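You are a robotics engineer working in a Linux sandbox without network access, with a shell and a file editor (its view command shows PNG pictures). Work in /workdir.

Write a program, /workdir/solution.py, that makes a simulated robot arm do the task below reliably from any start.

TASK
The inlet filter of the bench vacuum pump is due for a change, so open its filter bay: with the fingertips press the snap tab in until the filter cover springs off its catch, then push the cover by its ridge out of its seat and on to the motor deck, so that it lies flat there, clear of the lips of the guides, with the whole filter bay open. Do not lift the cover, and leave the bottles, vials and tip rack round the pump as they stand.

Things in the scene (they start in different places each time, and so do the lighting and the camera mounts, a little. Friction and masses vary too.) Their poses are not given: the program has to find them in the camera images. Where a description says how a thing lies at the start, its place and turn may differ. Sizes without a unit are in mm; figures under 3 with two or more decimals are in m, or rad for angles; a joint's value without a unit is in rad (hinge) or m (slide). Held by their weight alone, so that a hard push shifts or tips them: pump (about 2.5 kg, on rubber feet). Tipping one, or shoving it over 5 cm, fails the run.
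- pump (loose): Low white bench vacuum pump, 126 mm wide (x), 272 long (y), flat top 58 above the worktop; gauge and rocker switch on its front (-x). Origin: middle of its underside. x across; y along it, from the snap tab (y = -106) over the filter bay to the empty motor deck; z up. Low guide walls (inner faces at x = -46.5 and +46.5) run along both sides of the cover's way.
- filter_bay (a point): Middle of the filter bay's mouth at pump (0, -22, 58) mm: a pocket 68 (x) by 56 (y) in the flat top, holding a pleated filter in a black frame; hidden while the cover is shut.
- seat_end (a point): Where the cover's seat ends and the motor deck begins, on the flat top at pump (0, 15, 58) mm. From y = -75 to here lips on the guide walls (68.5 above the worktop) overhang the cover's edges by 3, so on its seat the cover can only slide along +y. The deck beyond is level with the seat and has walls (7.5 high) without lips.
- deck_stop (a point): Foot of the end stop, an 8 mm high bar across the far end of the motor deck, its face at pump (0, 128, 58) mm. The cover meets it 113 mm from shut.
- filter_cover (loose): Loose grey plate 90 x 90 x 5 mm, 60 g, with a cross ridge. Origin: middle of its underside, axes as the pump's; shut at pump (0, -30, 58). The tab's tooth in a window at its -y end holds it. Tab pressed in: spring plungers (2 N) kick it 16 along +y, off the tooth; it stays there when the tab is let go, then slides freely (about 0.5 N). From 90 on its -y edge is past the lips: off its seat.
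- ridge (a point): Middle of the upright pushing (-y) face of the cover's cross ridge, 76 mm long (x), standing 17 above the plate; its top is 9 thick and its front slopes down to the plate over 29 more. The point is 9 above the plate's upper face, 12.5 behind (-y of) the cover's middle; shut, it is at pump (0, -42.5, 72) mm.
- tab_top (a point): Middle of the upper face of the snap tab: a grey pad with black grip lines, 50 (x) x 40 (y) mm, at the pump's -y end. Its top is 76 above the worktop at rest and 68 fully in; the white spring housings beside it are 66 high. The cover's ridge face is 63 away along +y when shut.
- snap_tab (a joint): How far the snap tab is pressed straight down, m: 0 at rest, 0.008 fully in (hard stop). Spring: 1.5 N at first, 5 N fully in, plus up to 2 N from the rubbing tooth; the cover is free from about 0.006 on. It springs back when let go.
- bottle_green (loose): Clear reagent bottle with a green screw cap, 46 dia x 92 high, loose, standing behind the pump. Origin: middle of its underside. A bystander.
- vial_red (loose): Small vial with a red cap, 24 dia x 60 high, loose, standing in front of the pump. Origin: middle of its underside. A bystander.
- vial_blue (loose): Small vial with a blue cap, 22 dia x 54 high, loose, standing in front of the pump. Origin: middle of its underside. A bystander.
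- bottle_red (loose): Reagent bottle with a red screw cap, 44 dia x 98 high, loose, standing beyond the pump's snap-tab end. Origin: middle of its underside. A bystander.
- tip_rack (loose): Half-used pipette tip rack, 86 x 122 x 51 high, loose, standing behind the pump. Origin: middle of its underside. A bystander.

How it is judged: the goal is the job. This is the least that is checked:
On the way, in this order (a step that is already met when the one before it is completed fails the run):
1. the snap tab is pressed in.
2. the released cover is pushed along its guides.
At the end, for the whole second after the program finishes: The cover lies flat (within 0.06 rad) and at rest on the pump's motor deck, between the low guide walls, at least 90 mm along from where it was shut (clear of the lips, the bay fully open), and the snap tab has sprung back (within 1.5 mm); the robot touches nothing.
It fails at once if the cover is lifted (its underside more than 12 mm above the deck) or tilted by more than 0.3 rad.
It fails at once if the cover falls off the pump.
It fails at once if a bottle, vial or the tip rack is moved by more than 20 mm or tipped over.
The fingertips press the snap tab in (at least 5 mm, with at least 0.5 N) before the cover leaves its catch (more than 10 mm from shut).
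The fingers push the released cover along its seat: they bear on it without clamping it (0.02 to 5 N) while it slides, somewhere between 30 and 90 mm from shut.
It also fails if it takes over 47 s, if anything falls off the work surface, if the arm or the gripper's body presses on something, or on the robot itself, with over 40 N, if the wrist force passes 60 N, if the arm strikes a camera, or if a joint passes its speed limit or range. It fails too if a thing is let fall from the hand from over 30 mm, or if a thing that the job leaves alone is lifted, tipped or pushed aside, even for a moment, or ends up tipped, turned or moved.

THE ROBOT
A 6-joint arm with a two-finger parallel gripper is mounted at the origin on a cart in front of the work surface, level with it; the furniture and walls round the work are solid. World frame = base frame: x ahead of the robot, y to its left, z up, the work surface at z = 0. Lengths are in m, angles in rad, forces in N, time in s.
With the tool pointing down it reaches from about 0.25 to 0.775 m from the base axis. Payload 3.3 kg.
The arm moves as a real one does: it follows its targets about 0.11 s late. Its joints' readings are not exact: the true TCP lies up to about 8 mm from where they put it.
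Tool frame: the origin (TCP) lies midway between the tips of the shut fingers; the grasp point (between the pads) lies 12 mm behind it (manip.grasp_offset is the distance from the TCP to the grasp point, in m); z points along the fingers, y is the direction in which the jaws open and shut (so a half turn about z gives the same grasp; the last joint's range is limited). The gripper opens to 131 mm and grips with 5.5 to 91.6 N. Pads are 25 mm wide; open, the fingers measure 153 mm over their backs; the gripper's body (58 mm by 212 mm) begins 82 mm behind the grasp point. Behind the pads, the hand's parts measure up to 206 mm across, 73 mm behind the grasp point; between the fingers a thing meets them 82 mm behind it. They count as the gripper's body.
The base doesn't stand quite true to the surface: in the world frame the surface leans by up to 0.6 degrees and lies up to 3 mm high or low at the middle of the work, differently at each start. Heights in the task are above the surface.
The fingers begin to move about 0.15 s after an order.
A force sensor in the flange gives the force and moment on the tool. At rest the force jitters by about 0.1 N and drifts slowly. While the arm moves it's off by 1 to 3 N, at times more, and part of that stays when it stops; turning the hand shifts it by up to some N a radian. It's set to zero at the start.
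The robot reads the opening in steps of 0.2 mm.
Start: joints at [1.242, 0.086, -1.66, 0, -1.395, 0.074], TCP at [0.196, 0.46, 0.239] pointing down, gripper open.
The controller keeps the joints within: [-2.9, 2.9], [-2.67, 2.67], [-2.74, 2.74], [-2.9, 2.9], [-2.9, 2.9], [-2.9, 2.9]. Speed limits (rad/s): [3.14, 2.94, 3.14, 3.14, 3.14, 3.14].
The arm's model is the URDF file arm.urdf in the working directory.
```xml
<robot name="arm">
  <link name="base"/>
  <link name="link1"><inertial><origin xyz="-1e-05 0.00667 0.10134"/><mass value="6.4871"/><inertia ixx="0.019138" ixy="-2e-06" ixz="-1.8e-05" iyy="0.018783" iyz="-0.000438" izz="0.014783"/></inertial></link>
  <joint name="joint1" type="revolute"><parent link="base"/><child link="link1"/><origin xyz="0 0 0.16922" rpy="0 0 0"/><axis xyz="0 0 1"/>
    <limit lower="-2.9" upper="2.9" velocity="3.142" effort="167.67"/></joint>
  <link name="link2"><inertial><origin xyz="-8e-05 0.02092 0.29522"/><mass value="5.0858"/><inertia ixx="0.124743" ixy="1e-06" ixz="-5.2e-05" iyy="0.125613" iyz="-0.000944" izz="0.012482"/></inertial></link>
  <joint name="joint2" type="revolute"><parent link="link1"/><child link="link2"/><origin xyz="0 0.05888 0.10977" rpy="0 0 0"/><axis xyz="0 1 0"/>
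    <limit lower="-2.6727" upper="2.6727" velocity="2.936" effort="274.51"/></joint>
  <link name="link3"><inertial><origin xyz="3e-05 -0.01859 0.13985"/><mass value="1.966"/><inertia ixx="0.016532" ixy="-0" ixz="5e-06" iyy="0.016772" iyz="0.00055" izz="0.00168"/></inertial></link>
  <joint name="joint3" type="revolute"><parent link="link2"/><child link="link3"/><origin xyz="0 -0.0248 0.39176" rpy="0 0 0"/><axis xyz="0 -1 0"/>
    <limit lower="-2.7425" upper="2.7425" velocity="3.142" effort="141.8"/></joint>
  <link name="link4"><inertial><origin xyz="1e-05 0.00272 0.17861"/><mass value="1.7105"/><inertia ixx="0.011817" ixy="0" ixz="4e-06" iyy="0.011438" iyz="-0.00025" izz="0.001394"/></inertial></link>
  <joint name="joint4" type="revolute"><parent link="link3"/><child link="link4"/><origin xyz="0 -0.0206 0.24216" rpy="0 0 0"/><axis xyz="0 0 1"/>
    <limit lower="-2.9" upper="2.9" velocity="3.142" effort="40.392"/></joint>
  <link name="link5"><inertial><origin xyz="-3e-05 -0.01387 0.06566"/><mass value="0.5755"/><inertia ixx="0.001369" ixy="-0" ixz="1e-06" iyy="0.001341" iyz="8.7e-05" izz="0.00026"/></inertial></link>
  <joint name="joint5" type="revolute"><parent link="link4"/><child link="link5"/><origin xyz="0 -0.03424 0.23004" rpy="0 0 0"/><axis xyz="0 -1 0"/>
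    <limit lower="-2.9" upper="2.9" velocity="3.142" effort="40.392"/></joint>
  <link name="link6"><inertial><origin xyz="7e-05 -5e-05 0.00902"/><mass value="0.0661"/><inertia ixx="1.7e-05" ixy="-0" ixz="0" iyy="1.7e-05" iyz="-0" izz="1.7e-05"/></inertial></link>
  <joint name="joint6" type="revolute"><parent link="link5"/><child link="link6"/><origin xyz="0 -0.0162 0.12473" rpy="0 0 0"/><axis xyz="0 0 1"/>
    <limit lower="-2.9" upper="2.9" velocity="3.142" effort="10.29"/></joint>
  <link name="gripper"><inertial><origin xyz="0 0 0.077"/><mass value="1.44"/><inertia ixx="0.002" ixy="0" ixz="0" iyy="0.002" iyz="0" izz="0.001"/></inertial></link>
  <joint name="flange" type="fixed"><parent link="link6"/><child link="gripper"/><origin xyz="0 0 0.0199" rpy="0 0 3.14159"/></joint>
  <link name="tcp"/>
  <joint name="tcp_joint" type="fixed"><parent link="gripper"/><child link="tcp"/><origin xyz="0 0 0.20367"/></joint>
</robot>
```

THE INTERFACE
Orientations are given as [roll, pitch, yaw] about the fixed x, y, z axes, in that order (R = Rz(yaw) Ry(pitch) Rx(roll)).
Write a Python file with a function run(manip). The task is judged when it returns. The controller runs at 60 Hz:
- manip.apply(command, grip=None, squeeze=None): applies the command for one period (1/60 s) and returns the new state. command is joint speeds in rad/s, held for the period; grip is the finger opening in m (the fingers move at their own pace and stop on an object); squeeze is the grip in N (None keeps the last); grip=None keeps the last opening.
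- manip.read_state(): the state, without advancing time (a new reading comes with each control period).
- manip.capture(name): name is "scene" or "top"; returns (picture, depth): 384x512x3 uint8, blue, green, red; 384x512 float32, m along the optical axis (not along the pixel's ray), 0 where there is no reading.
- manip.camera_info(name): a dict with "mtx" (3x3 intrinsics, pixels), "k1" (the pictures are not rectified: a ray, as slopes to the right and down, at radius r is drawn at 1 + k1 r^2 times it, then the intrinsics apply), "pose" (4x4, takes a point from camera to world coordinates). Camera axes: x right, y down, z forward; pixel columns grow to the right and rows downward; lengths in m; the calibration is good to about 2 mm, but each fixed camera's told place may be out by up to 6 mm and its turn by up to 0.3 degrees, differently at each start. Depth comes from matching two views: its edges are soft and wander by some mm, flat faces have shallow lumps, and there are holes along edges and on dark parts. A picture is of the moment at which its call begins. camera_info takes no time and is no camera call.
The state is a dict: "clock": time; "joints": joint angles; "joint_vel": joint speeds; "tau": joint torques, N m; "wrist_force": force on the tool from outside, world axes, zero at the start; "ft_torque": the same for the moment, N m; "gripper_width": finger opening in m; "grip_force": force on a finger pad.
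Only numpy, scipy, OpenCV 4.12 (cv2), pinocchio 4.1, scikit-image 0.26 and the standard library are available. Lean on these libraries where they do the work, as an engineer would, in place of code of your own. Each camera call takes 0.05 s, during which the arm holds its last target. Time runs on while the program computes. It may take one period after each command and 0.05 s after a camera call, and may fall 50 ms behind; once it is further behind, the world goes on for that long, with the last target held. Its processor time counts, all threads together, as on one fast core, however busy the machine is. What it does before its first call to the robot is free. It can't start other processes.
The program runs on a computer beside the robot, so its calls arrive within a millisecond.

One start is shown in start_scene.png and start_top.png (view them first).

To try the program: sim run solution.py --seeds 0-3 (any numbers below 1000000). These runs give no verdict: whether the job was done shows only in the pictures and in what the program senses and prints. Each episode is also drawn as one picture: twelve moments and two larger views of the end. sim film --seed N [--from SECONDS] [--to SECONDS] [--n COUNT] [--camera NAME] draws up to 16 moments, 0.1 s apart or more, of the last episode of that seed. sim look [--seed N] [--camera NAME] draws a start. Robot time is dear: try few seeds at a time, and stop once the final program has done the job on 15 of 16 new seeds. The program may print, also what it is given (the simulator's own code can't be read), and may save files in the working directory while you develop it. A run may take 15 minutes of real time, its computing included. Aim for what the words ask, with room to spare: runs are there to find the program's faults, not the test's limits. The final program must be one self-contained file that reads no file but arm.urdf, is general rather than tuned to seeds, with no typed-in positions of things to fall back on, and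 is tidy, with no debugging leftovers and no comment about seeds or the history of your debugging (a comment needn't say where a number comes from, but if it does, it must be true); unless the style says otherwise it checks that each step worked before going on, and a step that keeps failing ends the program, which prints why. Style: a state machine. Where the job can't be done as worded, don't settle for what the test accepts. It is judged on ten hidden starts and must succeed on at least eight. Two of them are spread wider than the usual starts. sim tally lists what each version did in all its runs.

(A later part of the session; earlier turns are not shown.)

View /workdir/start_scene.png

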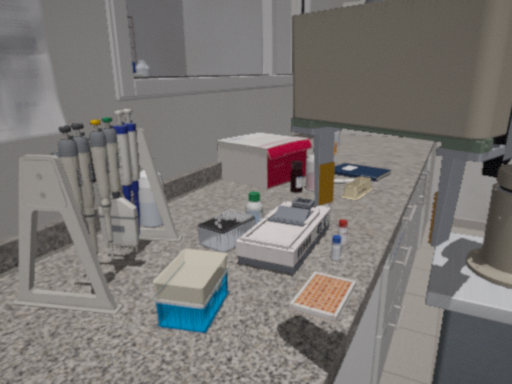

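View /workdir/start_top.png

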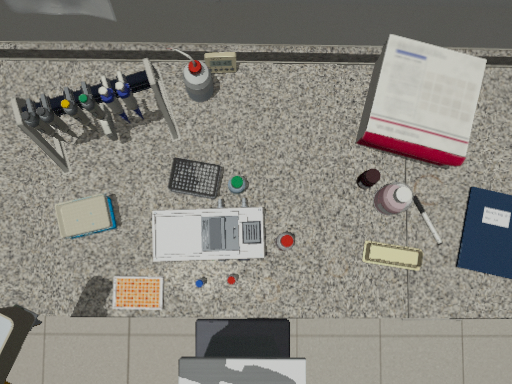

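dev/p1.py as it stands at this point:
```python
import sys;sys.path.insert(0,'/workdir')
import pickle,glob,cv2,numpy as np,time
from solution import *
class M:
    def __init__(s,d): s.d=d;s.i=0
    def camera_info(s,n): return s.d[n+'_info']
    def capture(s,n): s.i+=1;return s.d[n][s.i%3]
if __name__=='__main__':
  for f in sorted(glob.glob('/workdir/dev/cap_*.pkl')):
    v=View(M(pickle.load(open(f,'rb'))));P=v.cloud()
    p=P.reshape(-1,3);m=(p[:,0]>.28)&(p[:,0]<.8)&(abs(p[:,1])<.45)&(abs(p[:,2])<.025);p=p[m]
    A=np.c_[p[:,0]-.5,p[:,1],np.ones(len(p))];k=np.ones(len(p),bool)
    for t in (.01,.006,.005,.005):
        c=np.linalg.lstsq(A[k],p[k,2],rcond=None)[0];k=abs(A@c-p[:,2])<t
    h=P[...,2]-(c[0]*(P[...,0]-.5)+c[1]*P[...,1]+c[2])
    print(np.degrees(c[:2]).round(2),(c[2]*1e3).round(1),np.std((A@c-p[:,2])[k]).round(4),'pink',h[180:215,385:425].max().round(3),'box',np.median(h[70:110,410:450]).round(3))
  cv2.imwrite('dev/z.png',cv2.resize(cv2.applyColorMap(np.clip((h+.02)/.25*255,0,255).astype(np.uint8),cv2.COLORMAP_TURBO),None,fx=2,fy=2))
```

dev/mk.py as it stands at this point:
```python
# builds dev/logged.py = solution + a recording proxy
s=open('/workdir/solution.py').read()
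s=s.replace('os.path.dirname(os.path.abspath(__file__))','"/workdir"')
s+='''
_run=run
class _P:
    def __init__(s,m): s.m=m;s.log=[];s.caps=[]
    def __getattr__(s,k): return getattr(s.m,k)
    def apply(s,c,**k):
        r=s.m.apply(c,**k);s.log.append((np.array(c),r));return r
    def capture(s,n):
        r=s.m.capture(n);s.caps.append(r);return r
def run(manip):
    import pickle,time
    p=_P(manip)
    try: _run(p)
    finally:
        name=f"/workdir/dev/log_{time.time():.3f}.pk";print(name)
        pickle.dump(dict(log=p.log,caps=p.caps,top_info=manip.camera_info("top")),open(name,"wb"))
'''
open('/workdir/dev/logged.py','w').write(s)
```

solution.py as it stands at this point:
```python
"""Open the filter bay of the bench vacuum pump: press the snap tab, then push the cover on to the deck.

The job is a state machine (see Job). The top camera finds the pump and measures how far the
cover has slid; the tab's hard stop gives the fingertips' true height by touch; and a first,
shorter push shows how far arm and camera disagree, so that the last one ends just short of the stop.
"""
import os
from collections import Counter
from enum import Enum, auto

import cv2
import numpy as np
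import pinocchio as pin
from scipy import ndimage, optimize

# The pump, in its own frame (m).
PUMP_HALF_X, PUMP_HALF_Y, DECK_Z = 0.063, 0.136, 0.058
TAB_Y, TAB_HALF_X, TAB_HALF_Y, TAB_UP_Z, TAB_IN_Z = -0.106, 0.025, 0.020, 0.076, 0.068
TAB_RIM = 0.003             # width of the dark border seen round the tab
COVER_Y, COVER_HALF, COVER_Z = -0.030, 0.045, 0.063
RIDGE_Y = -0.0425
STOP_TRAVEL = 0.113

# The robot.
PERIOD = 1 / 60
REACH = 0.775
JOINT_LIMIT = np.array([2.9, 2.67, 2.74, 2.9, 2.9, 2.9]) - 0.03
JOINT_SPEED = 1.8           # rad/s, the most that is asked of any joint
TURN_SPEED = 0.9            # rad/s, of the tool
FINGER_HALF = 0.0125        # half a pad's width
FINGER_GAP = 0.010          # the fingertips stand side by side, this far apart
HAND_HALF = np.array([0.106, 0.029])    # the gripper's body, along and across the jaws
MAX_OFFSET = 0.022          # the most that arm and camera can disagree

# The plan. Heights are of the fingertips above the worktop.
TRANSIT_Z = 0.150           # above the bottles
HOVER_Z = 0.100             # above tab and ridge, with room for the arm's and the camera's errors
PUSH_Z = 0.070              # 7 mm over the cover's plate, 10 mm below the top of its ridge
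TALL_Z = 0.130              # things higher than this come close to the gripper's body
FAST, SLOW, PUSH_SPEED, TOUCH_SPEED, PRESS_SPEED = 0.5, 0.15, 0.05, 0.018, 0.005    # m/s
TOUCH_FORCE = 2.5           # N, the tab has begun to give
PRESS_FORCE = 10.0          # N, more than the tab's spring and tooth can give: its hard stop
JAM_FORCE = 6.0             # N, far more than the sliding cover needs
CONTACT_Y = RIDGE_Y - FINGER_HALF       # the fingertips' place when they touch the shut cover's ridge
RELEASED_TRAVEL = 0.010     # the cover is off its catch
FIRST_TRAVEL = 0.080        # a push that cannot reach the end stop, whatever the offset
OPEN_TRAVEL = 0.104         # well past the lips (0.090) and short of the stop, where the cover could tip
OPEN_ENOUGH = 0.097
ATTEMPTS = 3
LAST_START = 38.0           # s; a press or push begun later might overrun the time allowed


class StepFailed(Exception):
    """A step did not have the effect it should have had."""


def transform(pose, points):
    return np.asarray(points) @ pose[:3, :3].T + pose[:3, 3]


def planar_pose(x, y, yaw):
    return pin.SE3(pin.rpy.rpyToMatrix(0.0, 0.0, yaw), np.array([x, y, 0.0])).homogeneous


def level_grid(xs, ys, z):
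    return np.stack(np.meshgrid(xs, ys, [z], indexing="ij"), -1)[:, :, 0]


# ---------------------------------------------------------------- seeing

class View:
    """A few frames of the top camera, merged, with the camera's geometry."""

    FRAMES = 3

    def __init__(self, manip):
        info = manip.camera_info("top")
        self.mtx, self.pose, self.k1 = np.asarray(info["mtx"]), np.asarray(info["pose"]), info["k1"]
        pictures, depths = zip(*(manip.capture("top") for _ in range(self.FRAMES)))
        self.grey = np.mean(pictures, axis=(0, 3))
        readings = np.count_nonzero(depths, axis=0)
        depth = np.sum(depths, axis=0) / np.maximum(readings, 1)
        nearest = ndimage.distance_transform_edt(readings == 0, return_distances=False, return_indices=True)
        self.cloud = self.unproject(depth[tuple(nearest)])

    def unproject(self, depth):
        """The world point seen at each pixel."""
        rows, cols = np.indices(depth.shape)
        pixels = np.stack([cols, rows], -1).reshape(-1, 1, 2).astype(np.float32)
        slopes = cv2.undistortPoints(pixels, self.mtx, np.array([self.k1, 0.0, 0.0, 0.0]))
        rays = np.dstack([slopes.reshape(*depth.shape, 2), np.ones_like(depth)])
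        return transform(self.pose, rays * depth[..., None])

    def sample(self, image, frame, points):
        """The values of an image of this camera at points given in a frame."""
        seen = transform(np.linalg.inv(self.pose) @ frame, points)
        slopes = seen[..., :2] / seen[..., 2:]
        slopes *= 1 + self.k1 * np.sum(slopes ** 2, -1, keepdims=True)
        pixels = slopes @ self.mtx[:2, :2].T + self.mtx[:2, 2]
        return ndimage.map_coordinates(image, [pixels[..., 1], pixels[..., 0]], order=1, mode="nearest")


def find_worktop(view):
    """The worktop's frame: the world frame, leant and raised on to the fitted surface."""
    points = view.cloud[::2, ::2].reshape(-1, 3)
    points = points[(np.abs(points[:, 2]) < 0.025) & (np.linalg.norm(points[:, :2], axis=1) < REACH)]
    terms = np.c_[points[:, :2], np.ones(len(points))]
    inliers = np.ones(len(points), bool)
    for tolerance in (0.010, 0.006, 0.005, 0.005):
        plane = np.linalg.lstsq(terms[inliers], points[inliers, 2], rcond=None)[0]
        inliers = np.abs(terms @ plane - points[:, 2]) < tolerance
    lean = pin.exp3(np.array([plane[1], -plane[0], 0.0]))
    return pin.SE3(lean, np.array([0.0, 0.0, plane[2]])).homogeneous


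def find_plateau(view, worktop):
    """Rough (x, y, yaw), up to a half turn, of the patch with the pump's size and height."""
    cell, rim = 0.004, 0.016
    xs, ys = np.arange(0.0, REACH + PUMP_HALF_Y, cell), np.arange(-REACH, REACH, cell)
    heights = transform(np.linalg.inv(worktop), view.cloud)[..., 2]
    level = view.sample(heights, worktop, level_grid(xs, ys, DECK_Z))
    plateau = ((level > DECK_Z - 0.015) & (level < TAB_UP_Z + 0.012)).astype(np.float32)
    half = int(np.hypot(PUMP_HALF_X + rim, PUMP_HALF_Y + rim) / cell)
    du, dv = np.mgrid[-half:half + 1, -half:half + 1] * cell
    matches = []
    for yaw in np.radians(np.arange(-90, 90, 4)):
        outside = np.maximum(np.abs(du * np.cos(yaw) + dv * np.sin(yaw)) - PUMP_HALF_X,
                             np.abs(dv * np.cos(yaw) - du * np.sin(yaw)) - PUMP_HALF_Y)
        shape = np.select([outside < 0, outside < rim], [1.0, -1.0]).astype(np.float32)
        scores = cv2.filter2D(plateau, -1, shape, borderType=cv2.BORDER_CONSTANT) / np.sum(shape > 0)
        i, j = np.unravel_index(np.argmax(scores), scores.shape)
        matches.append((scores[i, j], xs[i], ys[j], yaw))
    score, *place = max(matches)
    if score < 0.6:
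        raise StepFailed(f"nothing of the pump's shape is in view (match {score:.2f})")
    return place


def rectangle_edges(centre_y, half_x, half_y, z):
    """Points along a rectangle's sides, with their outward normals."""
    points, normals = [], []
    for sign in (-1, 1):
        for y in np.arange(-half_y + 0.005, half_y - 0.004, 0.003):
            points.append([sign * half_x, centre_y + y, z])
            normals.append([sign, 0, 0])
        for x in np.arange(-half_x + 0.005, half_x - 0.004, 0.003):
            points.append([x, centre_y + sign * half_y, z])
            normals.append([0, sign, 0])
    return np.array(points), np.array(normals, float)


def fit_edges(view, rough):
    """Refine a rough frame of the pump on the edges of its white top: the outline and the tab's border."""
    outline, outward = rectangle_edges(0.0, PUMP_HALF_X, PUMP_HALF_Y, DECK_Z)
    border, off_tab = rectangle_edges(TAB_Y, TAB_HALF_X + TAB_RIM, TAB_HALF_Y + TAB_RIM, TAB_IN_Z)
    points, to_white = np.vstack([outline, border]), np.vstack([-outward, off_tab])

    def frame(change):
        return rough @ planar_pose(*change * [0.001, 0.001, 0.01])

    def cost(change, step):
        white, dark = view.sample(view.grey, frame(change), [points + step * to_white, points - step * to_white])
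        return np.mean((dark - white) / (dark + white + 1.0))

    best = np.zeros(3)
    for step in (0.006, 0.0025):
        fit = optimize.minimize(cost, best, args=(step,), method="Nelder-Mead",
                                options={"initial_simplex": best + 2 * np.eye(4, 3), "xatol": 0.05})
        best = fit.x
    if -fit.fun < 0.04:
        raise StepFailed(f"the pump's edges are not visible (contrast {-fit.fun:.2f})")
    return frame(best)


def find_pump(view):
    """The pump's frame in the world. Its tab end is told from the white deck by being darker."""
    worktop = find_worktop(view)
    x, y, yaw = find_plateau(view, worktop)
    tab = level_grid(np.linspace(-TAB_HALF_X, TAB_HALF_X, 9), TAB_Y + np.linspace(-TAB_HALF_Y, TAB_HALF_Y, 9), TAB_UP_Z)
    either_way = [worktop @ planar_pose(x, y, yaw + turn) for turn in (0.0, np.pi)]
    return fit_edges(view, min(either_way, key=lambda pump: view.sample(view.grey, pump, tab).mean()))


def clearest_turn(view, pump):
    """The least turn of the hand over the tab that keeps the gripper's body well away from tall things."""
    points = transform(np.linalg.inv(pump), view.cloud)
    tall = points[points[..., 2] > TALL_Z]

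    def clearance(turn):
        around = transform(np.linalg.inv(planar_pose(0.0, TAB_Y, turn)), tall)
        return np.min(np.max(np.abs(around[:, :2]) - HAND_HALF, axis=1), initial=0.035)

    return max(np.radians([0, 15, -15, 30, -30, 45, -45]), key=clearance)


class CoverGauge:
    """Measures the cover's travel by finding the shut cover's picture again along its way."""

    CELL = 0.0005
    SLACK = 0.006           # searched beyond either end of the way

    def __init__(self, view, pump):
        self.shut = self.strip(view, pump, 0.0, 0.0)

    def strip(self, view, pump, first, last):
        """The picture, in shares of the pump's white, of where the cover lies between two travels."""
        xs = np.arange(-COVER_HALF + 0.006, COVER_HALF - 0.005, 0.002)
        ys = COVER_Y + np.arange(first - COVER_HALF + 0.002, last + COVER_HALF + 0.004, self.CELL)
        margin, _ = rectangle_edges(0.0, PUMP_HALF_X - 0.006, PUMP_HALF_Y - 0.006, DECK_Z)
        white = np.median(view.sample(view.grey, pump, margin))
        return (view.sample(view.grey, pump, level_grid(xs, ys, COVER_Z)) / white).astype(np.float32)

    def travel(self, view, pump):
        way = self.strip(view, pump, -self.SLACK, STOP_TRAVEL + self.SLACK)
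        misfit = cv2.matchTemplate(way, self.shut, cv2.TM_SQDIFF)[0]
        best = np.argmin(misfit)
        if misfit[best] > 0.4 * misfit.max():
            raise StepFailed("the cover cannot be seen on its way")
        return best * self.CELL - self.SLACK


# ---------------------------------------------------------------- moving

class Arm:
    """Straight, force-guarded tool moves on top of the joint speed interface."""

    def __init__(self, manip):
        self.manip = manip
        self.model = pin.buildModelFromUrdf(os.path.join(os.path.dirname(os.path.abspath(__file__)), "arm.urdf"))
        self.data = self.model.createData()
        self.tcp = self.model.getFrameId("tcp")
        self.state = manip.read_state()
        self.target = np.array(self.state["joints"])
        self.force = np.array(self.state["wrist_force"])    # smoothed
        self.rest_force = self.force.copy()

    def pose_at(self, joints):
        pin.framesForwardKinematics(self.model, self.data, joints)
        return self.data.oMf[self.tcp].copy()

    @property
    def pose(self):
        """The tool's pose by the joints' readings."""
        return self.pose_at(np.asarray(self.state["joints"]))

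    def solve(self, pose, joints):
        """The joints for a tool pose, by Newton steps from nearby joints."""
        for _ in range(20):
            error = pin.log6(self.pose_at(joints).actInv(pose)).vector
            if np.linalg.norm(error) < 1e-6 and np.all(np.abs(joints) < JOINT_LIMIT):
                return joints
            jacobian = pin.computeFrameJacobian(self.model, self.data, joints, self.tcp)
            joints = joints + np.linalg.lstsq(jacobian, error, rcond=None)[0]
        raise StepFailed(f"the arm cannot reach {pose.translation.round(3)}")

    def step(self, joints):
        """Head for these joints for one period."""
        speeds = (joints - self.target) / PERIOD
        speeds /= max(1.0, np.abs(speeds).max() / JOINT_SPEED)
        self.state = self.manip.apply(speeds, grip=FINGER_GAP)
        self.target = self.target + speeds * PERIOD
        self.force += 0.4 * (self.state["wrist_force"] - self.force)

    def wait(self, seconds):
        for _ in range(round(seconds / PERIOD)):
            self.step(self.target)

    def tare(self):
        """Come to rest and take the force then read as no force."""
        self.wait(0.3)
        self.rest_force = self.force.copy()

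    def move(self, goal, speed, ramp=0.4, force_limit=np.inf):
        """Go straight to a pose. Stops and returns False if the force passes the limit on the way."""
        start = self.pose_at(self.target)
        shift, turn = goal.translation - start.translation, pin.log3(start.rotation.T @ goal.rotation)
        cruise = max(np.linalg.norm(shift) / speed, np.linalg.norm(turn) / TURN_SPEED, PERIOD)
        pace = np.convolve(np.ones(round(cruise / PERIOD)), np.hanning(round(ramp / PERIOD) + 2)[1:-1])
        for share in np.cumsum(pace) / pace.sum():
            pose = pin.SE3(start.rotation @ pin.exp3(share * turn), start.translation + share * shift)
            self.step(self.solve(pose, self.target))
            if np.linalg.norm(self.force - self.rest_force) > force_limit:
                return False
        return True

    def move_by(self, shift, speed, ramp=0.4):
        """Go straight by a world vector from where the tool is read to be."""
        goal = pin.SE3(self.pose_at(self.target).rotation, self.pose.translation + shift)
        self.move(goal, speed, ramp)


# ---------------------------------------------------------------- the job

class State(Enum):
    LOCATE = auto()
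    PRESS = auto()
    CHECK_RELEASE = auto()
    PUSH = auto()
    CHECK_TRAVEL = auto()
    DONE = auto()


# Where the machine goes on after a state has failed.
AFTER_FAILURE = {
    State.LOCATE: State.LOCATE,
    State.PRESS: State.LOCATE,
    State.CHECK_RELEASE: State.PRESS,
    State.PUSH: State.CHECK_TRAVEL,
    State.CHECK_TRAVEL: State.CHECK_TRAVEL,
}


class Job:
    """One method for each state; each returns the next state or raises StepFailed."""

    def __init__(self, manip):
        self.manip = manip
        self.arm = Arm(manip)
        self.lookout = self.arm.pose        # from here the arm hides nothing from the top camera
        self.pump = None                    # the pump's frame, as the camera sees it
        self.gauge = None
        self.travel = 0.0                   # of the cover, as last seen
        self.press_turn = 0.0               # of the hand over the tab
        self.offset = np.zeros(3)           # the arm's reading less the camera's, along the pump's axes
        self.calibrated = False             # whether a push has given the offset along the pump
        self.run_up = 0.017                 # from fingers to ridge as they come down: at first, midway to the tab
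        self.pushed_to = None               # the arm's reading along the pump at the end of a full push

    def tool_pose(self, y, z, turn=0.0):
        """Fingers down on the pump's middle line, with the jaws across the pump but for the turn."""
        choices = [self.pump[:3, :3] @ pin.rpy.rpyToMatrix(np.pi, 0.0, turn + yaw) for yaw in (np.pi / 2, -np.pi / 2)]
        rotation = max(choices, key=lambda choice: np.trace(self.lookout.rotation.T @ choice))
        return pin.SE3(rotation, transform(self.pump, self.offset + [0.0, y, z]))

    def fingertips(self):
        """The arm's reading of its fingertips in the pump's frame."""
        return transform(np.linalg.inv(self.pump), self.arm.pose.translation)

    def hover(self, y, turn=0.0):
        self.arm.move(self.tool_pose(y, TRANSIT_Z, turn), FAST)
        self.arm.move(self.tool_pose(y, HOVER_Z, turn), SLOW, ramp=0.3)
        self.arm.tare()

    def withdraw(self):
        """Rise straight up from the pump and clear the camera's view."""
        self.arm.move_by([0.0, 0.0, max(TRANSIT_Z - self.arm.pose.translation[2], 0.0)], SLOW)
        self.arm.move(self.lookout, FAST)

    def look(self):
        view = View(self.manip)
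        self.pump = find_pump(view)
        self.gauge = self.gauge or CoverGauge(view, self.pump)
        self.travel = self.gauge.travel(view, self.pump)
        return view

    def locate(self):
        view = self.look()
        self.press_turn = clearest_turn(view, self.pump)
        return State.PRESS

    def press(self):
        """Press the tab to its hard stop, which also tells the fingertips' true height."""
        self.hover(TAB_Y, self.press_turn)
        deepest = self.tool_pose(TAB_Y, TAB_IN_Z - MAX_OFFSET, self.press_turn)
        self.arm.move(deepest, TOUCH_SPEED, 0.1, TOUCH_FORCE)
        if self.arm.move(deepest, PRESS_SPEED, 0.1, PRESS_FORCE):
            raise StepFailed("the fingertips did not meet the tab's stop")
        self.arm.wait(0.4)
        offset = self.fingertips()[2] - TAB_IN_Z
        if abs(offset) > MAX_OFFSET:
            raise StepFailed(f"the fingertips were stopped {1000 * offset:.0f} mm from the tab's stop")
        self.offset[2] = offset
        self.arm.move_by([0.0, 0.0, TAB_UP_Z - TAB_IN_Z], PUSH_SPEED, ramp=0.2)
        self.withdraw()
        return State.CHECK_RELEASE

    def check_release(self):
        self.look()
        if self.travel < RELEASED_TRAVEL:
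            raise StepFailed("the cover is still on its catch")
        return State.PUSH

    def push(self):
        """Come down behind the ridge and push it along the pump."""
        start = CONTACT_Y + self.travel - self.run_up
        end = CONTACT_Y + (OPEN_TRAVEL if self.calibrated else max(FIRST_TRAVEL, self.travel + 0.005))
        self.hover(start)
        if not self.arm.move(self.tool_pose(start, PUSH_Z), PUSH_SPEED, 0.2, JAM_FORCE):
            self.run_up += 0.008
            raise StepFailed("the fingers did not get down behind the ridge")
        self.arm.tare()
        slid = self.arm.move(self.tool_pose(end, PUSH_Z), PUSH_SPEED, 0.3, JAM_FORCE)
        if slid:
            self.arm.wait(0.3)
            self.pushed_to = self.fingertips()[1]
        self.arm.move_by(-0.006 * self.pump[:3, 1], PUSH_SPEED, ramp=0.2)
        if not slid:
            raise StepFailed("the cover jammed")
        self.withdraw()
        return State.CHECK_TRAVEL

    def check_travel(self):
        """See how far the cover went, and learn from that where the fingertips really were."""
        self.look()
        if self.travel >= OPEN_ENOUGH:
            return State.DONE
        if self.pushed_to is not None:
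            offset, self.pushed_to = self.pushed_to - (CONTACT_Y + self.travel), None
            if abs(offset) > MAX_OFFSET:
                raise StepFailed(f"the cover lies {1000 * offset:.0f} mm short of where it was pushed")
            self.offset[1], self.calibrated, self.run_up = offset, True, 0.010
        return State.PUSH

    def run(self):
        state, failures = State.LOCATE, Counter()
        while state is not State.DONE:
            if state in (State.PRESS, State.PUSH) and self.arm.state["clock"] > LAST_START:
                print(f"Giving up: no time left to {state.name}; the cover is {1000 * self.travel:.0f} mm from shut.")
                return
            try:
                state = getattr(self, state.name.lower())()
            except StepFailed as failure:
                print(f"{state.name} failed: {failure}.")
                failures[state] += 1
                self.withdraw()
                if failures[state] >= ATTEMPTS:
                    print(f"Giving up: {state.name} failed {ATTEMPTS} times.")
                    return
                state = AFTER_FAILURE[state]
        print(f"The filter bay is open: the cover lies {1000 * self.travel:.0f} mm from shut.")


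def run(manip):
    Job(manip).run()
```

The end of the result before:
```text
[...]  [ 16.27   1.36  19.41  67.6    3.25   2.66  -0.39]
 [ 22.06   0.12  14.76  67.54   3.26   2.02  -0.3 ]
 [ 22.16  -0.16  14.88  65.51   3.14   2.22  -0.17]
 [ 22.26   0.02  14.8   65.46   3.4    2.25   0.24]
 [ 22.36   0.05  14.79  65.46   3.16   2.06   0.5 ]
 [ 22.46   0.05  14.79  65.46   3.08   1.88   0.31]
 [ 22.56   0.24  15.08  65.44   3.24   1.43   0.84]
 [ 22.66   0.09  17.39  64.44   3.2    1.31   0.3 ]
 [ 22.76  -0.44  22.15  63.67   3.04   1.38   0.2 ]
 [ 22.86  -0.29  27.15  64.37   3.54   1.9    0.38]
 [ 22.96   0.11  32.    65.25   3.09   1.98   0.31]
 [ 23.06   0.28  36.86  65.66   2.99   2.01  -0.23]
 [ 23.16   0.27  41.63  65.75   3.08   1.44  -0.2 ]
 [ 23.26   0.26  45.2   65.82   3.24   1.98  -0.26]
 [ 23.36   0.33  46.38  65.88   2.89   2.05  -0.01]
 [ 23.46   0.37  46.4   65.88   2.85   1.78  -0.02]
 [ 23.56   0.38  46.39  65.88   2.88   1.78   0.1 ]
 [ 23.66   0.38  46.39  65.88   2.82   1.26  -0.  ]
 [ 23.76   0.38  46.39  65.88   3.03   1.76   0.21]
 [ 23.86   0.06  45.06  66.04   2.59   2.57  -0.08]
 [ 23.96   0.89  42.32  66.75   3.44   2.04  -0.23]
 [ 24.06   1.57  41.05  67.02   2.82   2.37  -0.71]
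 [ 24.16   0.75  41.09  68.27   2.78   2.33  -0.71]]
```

```bash
cd /workdir; python3 - <<'E'
s=open('solution.py').read()
a=s.index("    def frame(change):");b=s.index("    if -fit.fun < 0.04")
s=s[:a]+'''    either_side = np.array([points + 0.0025 * to_white, points - 0.0025 * to_white])

    def frame(change):
        return rough @ planar_pose(*change * [0.001, 0.001, 0.01])

    def cost(change):
        white, dark = view.sample(view.grey, frame(change), either_side)
        return np.mean((dark - white) / (dark + white + 1.0))

    # Shadows give the cost side minima, so a grid is searched before the descent.
    start = optimize.brute(cost, [slice(-12, 13, 2), slice(-12, 13, 2), slice(-8, 9, 2)], finish=None)
    fit = optimize.minimize(cost, start, method="Nelder-Mead",
                            options={"initial_simplex": start + np.eye(4, 3), "xatol": 0.05})
'''+s[b:]
s=s.replace("np.vstack([-outward, off_tab])\n\n    either","np.vstack([-outward, off_tab])\n    either")
s=s.replace("return frame(best)","return frame(fit.x)")
s=s.replace("PUSH_Z = 0.070              # 7 mm over the cover's plate, 10 mm below","PUSH_Z = 0.071              # 8 mm over the cover's plate, 9 mm below")
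s=s.replace('''        end = CONTACT_Y + (OPEN_TRAVEL if self.calibrated else max(FIRST_TRAVEL, self.travel + 0.005))
''','''        if self.calibrated:
            end, speed = CONTACT_Y + OPEN_TRAVEL, PUSH_SPEED / 2
        else:
            end, speed = CONTACT_Y + max(FIRST_TRAVEL, self.travel + 0.005), PUSH_SPEED
''').replace("self.tool_pose(end, PUSH_Z), PUSH_SPEED, 0.3","self.tool_pose(end, PUSH_Z), speed, 0.3")
open('solution.py','w').write(s)
E
cd dev; cat > p6.py <<'E'
from p1 import *
rng=np.random.default_rng(0)
sets=[]
for f in sorted(glob.glob('cap_*.pkl')): sets.append([View(M(pickle.load(open(f,'rb'))))])
for f in sorted(glob.glob('log_*.pk')):
    d=pickle.load(open(f,'rb'));sets.append([View(M(dict(top=d['caps'][i:i+3],top_info=d['top_info']))) for i in range(0,len(d['caps']),3)])
for vs in sets:
    t=time.process_time();p0=find_pump(vs[0]);t=time.process_time()-t;E=[]
    for v in vs:
        for k in range(5):
            q=fit_edges(v,p0@planar_pose(*rng.uniform(-1,1,3)*[.009,.009,.06]));e=np.linalg.inv(p0)@q
            E.append([np.linalg.norm(e[:2,3])*1e3,abs(np.degrees(np.arctan2(e[1,0],e[0,0])))])
    P=transform(np.linalg.inv(p0@planar_pose(0,TAB_Y,0)),vs[0].cloud);P=P[P[...,2]>TALL_Z]
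    print(np.max(E,0).round(2),round(t,2),'clear',np.min(np.max(np.abs(P[:,:2])-HAND_HALF,axis=1)).round(3))
E
python3 p6.py; python3 p4.py log_*.pk
```

```text
[0.04 0.02] 0.32 clear 0.149
[0.04 0.02] 0.32 clear 0.106
[0.03 0.02] 0.45 clear 0.149
[0.04 0.01] 0.44 clear 0.072
[0.03 0.02] 0.44 clear 0.129
[0.02 0.01] 0.44 clear 0.102
[0.03 0.03] 0.43 clear 0.191
[0.07 0.03] 0.42 clear 0.162
[0.03 0.02] 0.3 clear 0.191
[0.05 0.02] 0.32 clear 0.149
[0.04 0.03] 0.34 clear 0.149
[0.05 0.02] 0.33 clear 0.106
[0.69 0.04] 0.31 clear 0.129
64.578 [ 0.507 -0.044] yaw 26 turn 0 0.0(0.00) 15.5(0.01) 82.5(0.05) 103.5(0.05) dz -4.6 pushF 4.4 pump moved 0.1 tab 1.2
65.180 [ 0.492 -0.045] yaw -28 turn 0 0.0(0.00) 16.0(0.01) 78.0(0.05) 104.5(0.04) dz 0.5 pushF 1.6 pump moved 0.0 tab 0.3
69.718 [ 0.479 -0.033] yaw -23 turn 0 0.0(0.00) 16.0(0.01) 79.0(0.04) 114.0(0.03) dz 1.0 pushF 17.9 pump moved 0.7 tab -0.9
```

```bash
cd /workdir/dev; cat > k.py <<'E'
from p1 import *
import itertools,types
class K:
    def __init__(s): s.q=np.array([1.242,.086,-1.66,0,-1.395,.074]);s.t=0;s.v=0;s.m=0
    def read_state(s): return dict(joints=s.q.copy(),clock=s.t,wrist_force=np.zeros(3))
    def apply(s,c,grip=None): s.q+=c/60;s.t+=1/60;s.v=max(s.v,abs(c).max());s.m=np.maximum(s.m,abs(s.q));return s.read_state()
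R=[]
for x,y,yaw in itertools.product((.38,.65),(-.17,.17),(-60,0,60)):
    k=K();j=Job(k);j.pump=planar_pose(x,y,np.radians(yaw))
    try:
        j.hover(TAB_Y);j.arm.move(j.tool_pose(TAB_Y,.06),.1);j.withdraw();j.hover(-.05);j.arm.move(j.tool_pose(.06,.07),.1);j.withdraw()
        print(x,y,yaw,round(k.v,2),k.m.round(2),round(k.t,1))
    except StepFailed as e: print(x,y,yaw,e)
for p in ([.11,-.14,.15],[-.11,-.14,.15],[0,-.3,.15]):
    print(p,np.degrees(clearest_turn(types.SimpleNamespace(cloud=np.array([[p]])),np.eye(4))))
E
python3 k.py; mv log_*.pk old/; cd ..; python3 dev/mk.py; sim run dev/logged.py --seeds 100-103 | grep -v drawn; cd dev; python3 p4.py log_*.pk
```

View /workdir/dev/z.png

```text
0.38 -0.17 -60 1.8 [1.24 0.57 2.31 0.   1.42 1.08] 13.0
0.38 -0.17 0 1.8 [1.24 0.43 2.21 0.   1.39 2.12] 13.3
0.38 -0.17 60 the arm cannot reach [ 0.46  -0.194  0.154]
0.38 0.17 -60 1.31 [1.24 0.37 2.37 0.   1.39 0.13] 10.5
0.38 0.17 0 1.79 [1.24 0.21 2.18 0.   1.39 1.31] 10.8
0.38 0.17 60 1.52 [1.24 0.22 2.18 0.   1.39 2.3 ] 14.0
0.65 -0.17 -60 1.29 [1.24 0.75 2.   0.   1.4  0.84] 13.8
0.65 -0.17 0 1.46 [1.24 0.73 1.94 0.   1.39 1.92] 14.2
0.65 -0.17 60 1.8 [1.24 0.93 1.92 0.   1.51 2.86] 14.3
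0.65 0.17 -60 1.2 [1.24 0.79 1.8  0.   1.42 0.25] 11.8
0.65 0.17 0 1.37 [1.24 0.68 1.77 0.   1.39 1.42] 12.2
0.65 0.17 60 1.71 [1.24 0.85 1.71 0.   1.46 2.41] 14.0
[0.11, -0.14, 0.15] 29.999999999999996
[-0.11, -0.14, 0.15] -29.999999999999996
[0, -0.3, 0.15] 0.0
seed 100: ran (30.9 s, 1.4 s of it while the program computed)
  peaks (forces smoothed over 0.04 s; joint_speed as a share of its limit): {'wrist_N': 13.27, 'joint_speed': 0.43}
  printed:
    The filter bay is open: the cover lies 104 mm from shut.
    /workdir/dev/log_1799220108.837.pk
seed 101: ran (29.48 s, 1.37 s of it while the program computed)
  peaks (forces smoothed over 0.04 s; joint_speed as a share of its limit): {'wrist_N': 12.83, 'joint_speed': 0.49}
  printed:
    The filter bay is open: the cover lies 104 mm from shut.
    /workdir/dev/log_1799220089.714.pk
seed 102: ran (28.32 s, 1.26 s of it while the program computed)
  peaks (forces smoothed over 0.04 s; joint_speed as a share of its limit): {'wrist_N': 14.89, 'joint_speed': 0.52}
  printed:
    The filter bay is open: the cover lies 104 mm from shut.
    /workdir/dev/log_1799220089.204.pk
seed 103: ran (27.0 s, 1.2 s of it while the program computed)
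  peaks (forces smoothed over 0.04 s; joint_speed as a share of its limit): {'wrist_N': 14.25, 'joint_speed': 0.57}
  printed:
    The filter bay is open: the cover lies 104 mm from shut.
    /workdir/dev/log_1799220087.358.pk
4 run
87.358 [0.45  0.046] yaw 21 turn 0 0.0(0.00) 16.0(0.02) 85.0(0.05) 104.5(0.04) dz 6.7 pushF 2.3 pump moved 0.1 tab 0.9
89.204 [ 0.429 -0.027] yaw -12 turn 0 0.0(0.00) 16.0(0.02) 80.5(0.05) 104.5(0.05) dz -4.4 pushF 1.4 pump moved 0.1 tab -1.1
89.714 [ 0.558 -0.026] yaw 5 turn 0 0.0(0.00) 15.5(0.02) 73.5(0.05) 103.5(0.03) dz -1.8 pushF 3.2 pump moved 0.0 tab 1.1
08.837 [ 0.631 -0.108] yaw -26 turn 15 0.0(0.00) 16.0(0.01) 65.0(0.01) 104.5(0.04) dz 1.9 pushF 1.5 pump moved 0.1 tab 0.0
```

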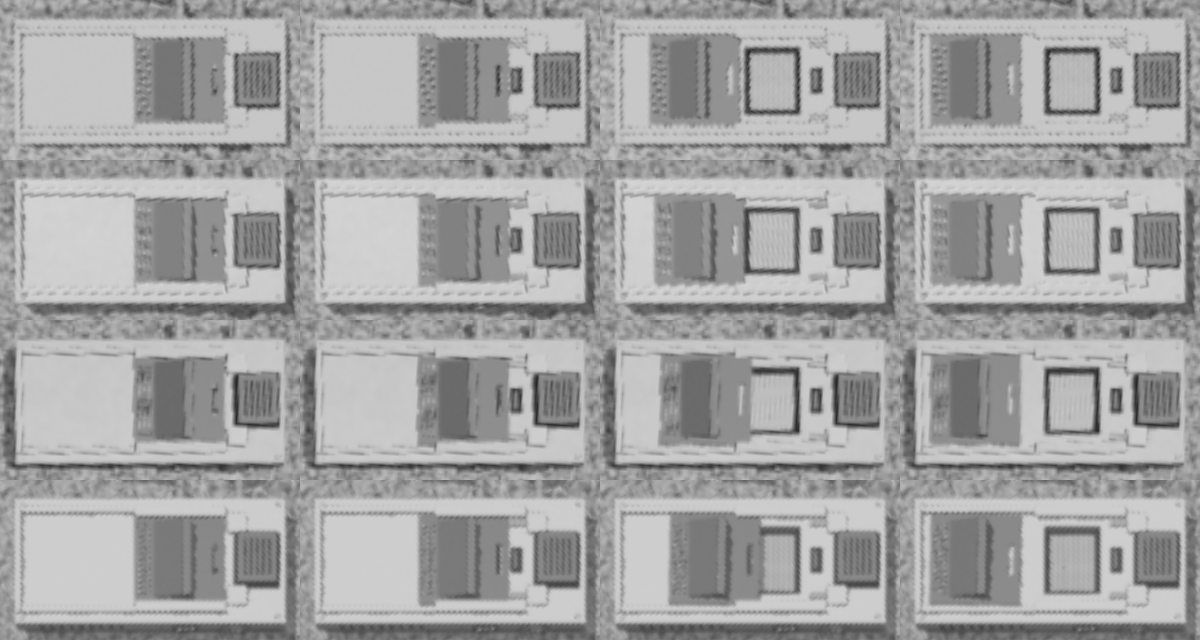

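```bash
cd /workdir; python3 - <<'E'
s=open('solution.py').read()
def r(a,b):
    global s
    assert s.count(a)==1,a
    s=s.replace(a,b)
r("MAX_OFFSET = 0.022 ","MAX_OFFSET = 0.025 ")
r("JOINT_SPEED = 1.8 ","JOINT_SPEED = 2.2 ")
r("TURN_SPEED = 0.9 ","TURN_SPEED = 1.4 ")
r("HOVER_Z = 0.100             # above tab and ridge, with room for the arm's and the camera's errors\n",
  "OVER_TAB_Z = 0.100          # with room for the arm's and the camera's errors\nOVER_RIDGE_Z = 0.087        # by then the height is known by touch\n")
r('''        choices = [self.pump[:3, :3] @ pin.rpy.rpyToMatrix(np.pi, 0.0, turn + yaw) for yaw in (np.pi / 2, -np.pi / 2)]
        rotation = max(choices, key=lambda choice: np.trace(self.lookout.rotation.T @ choice))
''','''        # Either half turn will do. Letting the hand follow part of the base's swing keeps the last joint in range.
        swing = bearing(transform(self.pump, [0.0, TAB_Y, 0.0])) - bearing(self.lookout.translation)
        easiest = pin.rpy.rpyToMatrix(0.0, 0.0, 0.4 * swing) @ self.lookout.rotation
        choices = [self.pump[:3, :3] @ pin.rpy.rpyToMatrix(np.pi, 0.0, turn + yaw) for yaw in (np.pi / 2, -np.pi / 2)]
        rotation = max(choices, key=lambda choice: np.trace(easiest.T @ choice))
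''')
r('''def level_grid(''','''def bearing(point):
    return np.arctan2(point[1], point[0])


def level_grid(''')
r("def hover(self, y, turn=0.0):","def hover(self, y, z, turn=0.0):")
r("self.tool_pose(y, HOVER_Z, turn)","self.tool_pose(y, z, turn)")
r("self.hover(TAB_Y, self.press_turn)","self.hover(TAB_Y, OVER_TAB_Z, self.press_turn)")
r("self.hover(start)","self.hover(start, OVER_RIDGE_Z)")
r("self.tool_pose(start, PUSH_Z), PUSH_SPEED, 0.2","self.tool_pose(start, PUSH_Z), TOUCH_SPEED, 0.1")
open('solution.py','w').write(s)
E
cd dev; sed -i 's/j.hover(TAB_Y)/j.hover(TAB_Y,.1)/; s/j.hover(-.05)/j.hover(-.05,.087)/; s/(-60,0,60)/(-70,-30,0,30,45,60,80)/' k.py; python3 k.py; mv log_*.pk old/; cd ..; python3 dev/mk.py; sim run dev/logged.py --seeds 200-207 | grep -v drawn; cd dev; python3 p4.py log_*.pk
```

View /workdir/dev/z.png

```text
0.38 -0.17 -70 1.98 [1.24 0.59 2.32 0.   1.42 0.88] 13.0
0.38 -0.17 -30 1.81 [1.24 0.51 2.27 0.   1.4  1.63] 13.3
0.38 -0.17 0 1.91 [1.24 0.43 2.21 0.   1.39 2.12] 13.3
0.38 -0.17 30 1.46 [1.24 0.4  2.21 0.   1.39 0.82] 14.0
0.38 -0.17 45 1.5 [1.24 0.43 2.24 0.   1.39 0.53] 13.5
0.38 -0.17 60 1.7 [1.24 0.46 2.25 0.   1.39 0.35] 13.3
0.38 -0.17 80 1.75 [1.24 0.48 2.26 0.   1.39 0.2 ] 13.2
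0.38 0.17 -70 1.25 [1.24 0.37 2.37 0.   1.39 0.25] 10.5
0.38 0.17 -30 1.39 [1.24 0.3  2.31 0.   1.39 0.7 ] 10.7
0.38 0.17 0 1.79 [1.24 0.21 2.18 0.   1.39 1.31] 10.8
0.38 0.17 30 2.2 [1.24 0.11 2.1  0.   1.39 1.83] 10.9
0.38 0.17 45 1.06 [1.24 0.17 2.14 0.   1.39 1.44] 13.2
0.38 0.17 60 1.02 [1.24 0.22 2.18 0.   1.39 1.17] 12.4
0.38 0.17 80 0.96 [1.24 0.27 2.22 0.   1.39 0.79] 11.5
0.65 -0.17 -70 1.31 [1.24 0.76 2.   0.   1.41 0.64] 13.8
0.65 -0.17 -30 1.26 [1.24 0.68 1.98 0.   1.39 1.4 ] 14.1
0.65 -0.17 0 1.46 [1.24 0.73 1.94 0.   1.39 1.92] 14.2
0.65 -0.17 30 1.79 [1.24 0.85 1.9  0.   1.46 2.4 ] 14.3
0.65 -0.17 45 1.61 [1.24 0.9  1.91 0.   1.49 0.64] 14.3
0.65 -0.17 60 1.67 [1.24 0.93 1.92 0.   1.51 0.35] 14.2
0.65 -0.17 80 1.68 [1.24 0.94 1.94 0.   1.52 0.16] 14.2
0.65 0.17 -70 1.21 [1.24 0.79 1.79 0.   1.42 0.08] 11.8
0.65 0.17 -30 1.11 [1.24 0.75 1.79 0.   1.39 0.86] 12.1
0.65 0.17 0 1.37 [1.24 0.68 1.77 0.   1.39 1.42] 12.3
0.65 0.17 30 1.94 [1.24 0.73 1.73 0.   1.39 1.93] 12.4
0.65 0.17 45 1.17 [1.24 0.8  1.71 0.   1.42 1.18] 13.2
0.65 0.17 60 1.36 [1.24 0.85 1.71 0.   1.46 0.9 ] 12.6
0.65 0.17 80 1.49 [1.24 0.91 1.73 0.   1.5  0.53] 12.4
[0.11, -0.14, 0.15] 29.999999999999996
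[-0.11, -0.14, 0.15] -29.999999999999996
[0, -0.3, 0.15] 0.0
seed 200: ran (28.86 s, 1.14 s of it while the program computed)
  peaks (forces smoothed over 0.04 s; joint_speed as a share of its limit): {'wrist_N': 13.27, 'joint_speed': 0.42}
  printed:
    The filter bay is open: the cover lies 105 mm from shut.
    /workdir/dev/log_1799220269.286.pk
seed 201: ran (30.46 s, 1.44 s of it while the program computed)
  peaks (forces smoothed over 0.04 s; joint_speed as a share of its limit): {'wrist_N': 13.45, 'joint_speed': 0.47}
  printed:
    The filter bay is open: the cover lies 105 mm from shut.
    /workdir/dev/log_1799220247.920.pk
seed 202: ran (29.55 s, 1.3 s of it while the program computed)
  peaks (forces smoothed over 0.04 s; joint_speed as a share of its limit): {'wrist_N': 13.36, 'joint_speed': 0.54}
  printed:
    The filter bay is open: the cover lies 104 mm from shut.
    /workdir/dev/log_1799220254.883.pk
seed 203: ran (27.42 s, 1.23 s of it while the program computed)
  peaks (forces smoothed over 0.04 s; joint_speed as a share of its limit): {'wrist_N': 14.3, 'joint_speed': 0.43}
  printed:
    The filter bay is open: the cover lies 104 mm from shut.
    /workdir/dev/log_1799220263.848.pk
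seed 204: ran (28.09 s, 1.18 s of it while the program computed)
  peaks (forces smoothed over 0.04 s; joint_speed as a share of its limit): {'wrist_N': 12.87, 'joint_speed': 0.41}
  printed:
    The filter bay is open: the cover lies 105 mm from shut.
    /workdir/dev/log_1799220332.089.pk
seed 205: ran (33.66 s, 1.72 s of it while the program computed)
  peaks (forces smoothed over 0.04 s; joint_speed as a share of its limit): {'wrist_N': 13.06, 'joint_speed': 0.41}
  printed:
    CHECK_TRAVEL failed: the cover cannot be seen on its way.
    CHECK_TRAVEL failed: the cover cannot be seen on its way.
    CHECK_TRAVEL failed: the cover cannot be seen on its way.
    Giving up: CHECK_TRAVEL failed 3 times.
    /workdir/dev/log_1799220374.058.pk
seed 206: ran (29.72 s, 1.2 s of it while the program computed)
  peaks (forces smoothed over 0.04 s; joint_speed as a share of its limit): {'wrist_N': 13.98, 'joint_speed': 0.49}
  printed:
    The filter bay is open: the cover lies 105 mm from shut.
    /workdir/dev/log_1799220368.015.pk
seed 207: ran (29.21 s, 1.19 s of it while the program computed)
  peaks (forces smoothed over 0.04 s; joint_speed as a share of its limit): {'wrist_N': 14.12, 'joint_speed': 0.52}
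  printed:
    The filter bay is open: the cover lies 103 mm from shut.
    /workdir/dev/log_1799220361.146.pk
8 run
47.920 [ 0.625 -0.031] yaw 5 turn 0 0.0(0.00) 15.5(0.03) 75.5(0.07) 105.0(0.06) dz 4.2 pushF 1.6 pump moved 0.0 tab 0.9
54.883 [0.522 0.025] yaw 11 turn 0 0.0(0.00) 16.0(0.02) 71.5(0.03) 104.0(0.05) dz -6.0 pushF 2.2 pump moved 0.1 tab -0.2
63.848 [0.493 0.087] yaw -15 turn 0 0.0(0.00) 16.0(0.01) 83.5(0.03) 104.5(0.03) dz 4.6 pushF 1.6 pump moved 0.3 tab 1.7
69.286 [0.556 0.058] yaw -13 turn 0 0.0(0.00) 15.5(0.02) 69.5(0.03) 105.0(0.05) dz 1.4 pushF 1.6 pump moved 0.0 tab -2.0
32.089 [0.563 0.057] yaw -16 turn 0 0.0(0.00) 16.0(0.01) 74.0(0.04) 105.0(0.04) dz 12.2 pushF 1.4 pump moved 0.0 tab -0.7
61.146 [0.479 0.027] yaw 4 turn 0 0.0(0.00) 15.0(0.02) 71.5(0.04) 103.0(0.04) dz -8.9 pushF 1.7 pump moved 0.1 tab 0.2
68.015 [ 0.484 -0.08 ] yaw -10 turn 0 0.0(0.00) 16.0(0.01) 71.5(0.02) 105.0(0.02) dz 1.2 pushF 1.2 pump moved 0.1 tab 0.8
Traceback (most recent call last):
  File "/workdir/dev/p4.py", line 15, in <module>
    txt.append(f"{g.travel(v,pump)*1e3:.1f}({mis.min()/mis.max():.2f})")
                  ~~~~~~~~^^^^^^^^
  File "/workdir/solution.py", line 223, in travel
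    raise StepFailed("the cover cannot be seen on its way")
solution.StepFailed: the cover cannot be seen on its way
```

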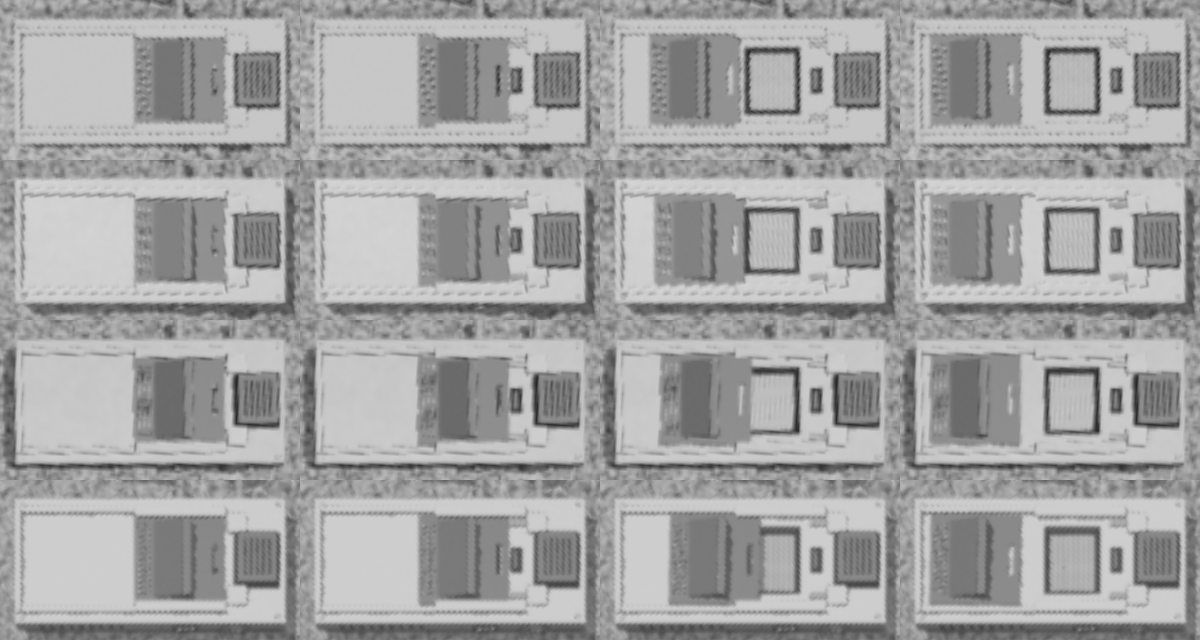

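```bash
cd /workdir/dev; cat > p7.py <<'E'
from p1 import *
np.set_printoptions(precision=2,suppress=True,linewidth=170)
d=pickle.load(open('log_1799220374.058.pk','rb'));o=[]
for i in (0,3,6,9):
    v=View(M(dict(top=d['caps'][i:i+3],top_info=d['top_info'])));pump=find_pump(v)
    if i==0:g=CoverGauge(v,pump)
    mis=cv2.matchTemplate(g.strip(v,pump,-g.SLACK,STOP_TRAVEL+g.SLACK),g.shut,cv2.TM_SQDIFF)[0]
    print(pump[:2,3]*1e3,np.argmin(mis)*.5-6,mis.min()/mis.max(),mis[::12]/mis.max())
    gr=level_grid(np.arange(.09,-.09,-.0005),np.arange(.16,-.16,-.0005),.06)
    o.append(np.dstack([v.sample(d['caps'][i][0][...,c].astype(float),pump,gr) for c in range(3)]).astype(np.uint8))
cv2.imwrite('z.png',np.vstack([np.hstack(o[:2]),np.hstack(o[2:])]))
E
python3 p7.py; ls ../pics
```

View /workdir/dev/z.png

```text
[605.67 -61.59] 0.0 1.0263263e-07 [0.05 0.   0.04 0.08 0.11 0.15 0.2  0.25 0.32 0.41 0.49 0.57 0.65 0.73 0.81 0.86 0.9  0.93 0.96 0.98 0.99]
[605.68 -61.57] 14.5 0.01731412 [0.14 0.08 0.04 0.02 0.03 0.07 0.09 0.14 0.21 0.31 0.4  0.49 0.59 0.67 0.75 0.81 0.88 0.93 0.96 0.99 1.  ]
[605.66 -61.62] 66.0 0.07341149 [0.8  0.7  0.61 0.52 0.5  0.48 0.38 0.31 0.25 0.19 0.14 0.09 0.07 0.08 0.16 0.28 0.41 0.54 0.68 0.81 0.92]
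[605.69 -61.71] -6.0 0.48794818 [0.49 0.52 0.54 0.59 0.63 0.66 0.69 0.64 0.64 0.65 0.68 0.8  0.94 0.93 0.94 0.96 0.94 0.93 0.91 0.91 0.94]
film_11_0.png
film_14_0.png
film_14_1.png
film_14_2.png
film_18_100.png
film_18_101.png
film_18_102.png
film_18_103.png
film_26_200.png
film_26_201.png
film_26_202.png
film_26_203.png
film_26_204.png
film_26_205.png
film_26_206.png
film_26_207.png
look_1.png
look_2.png
```

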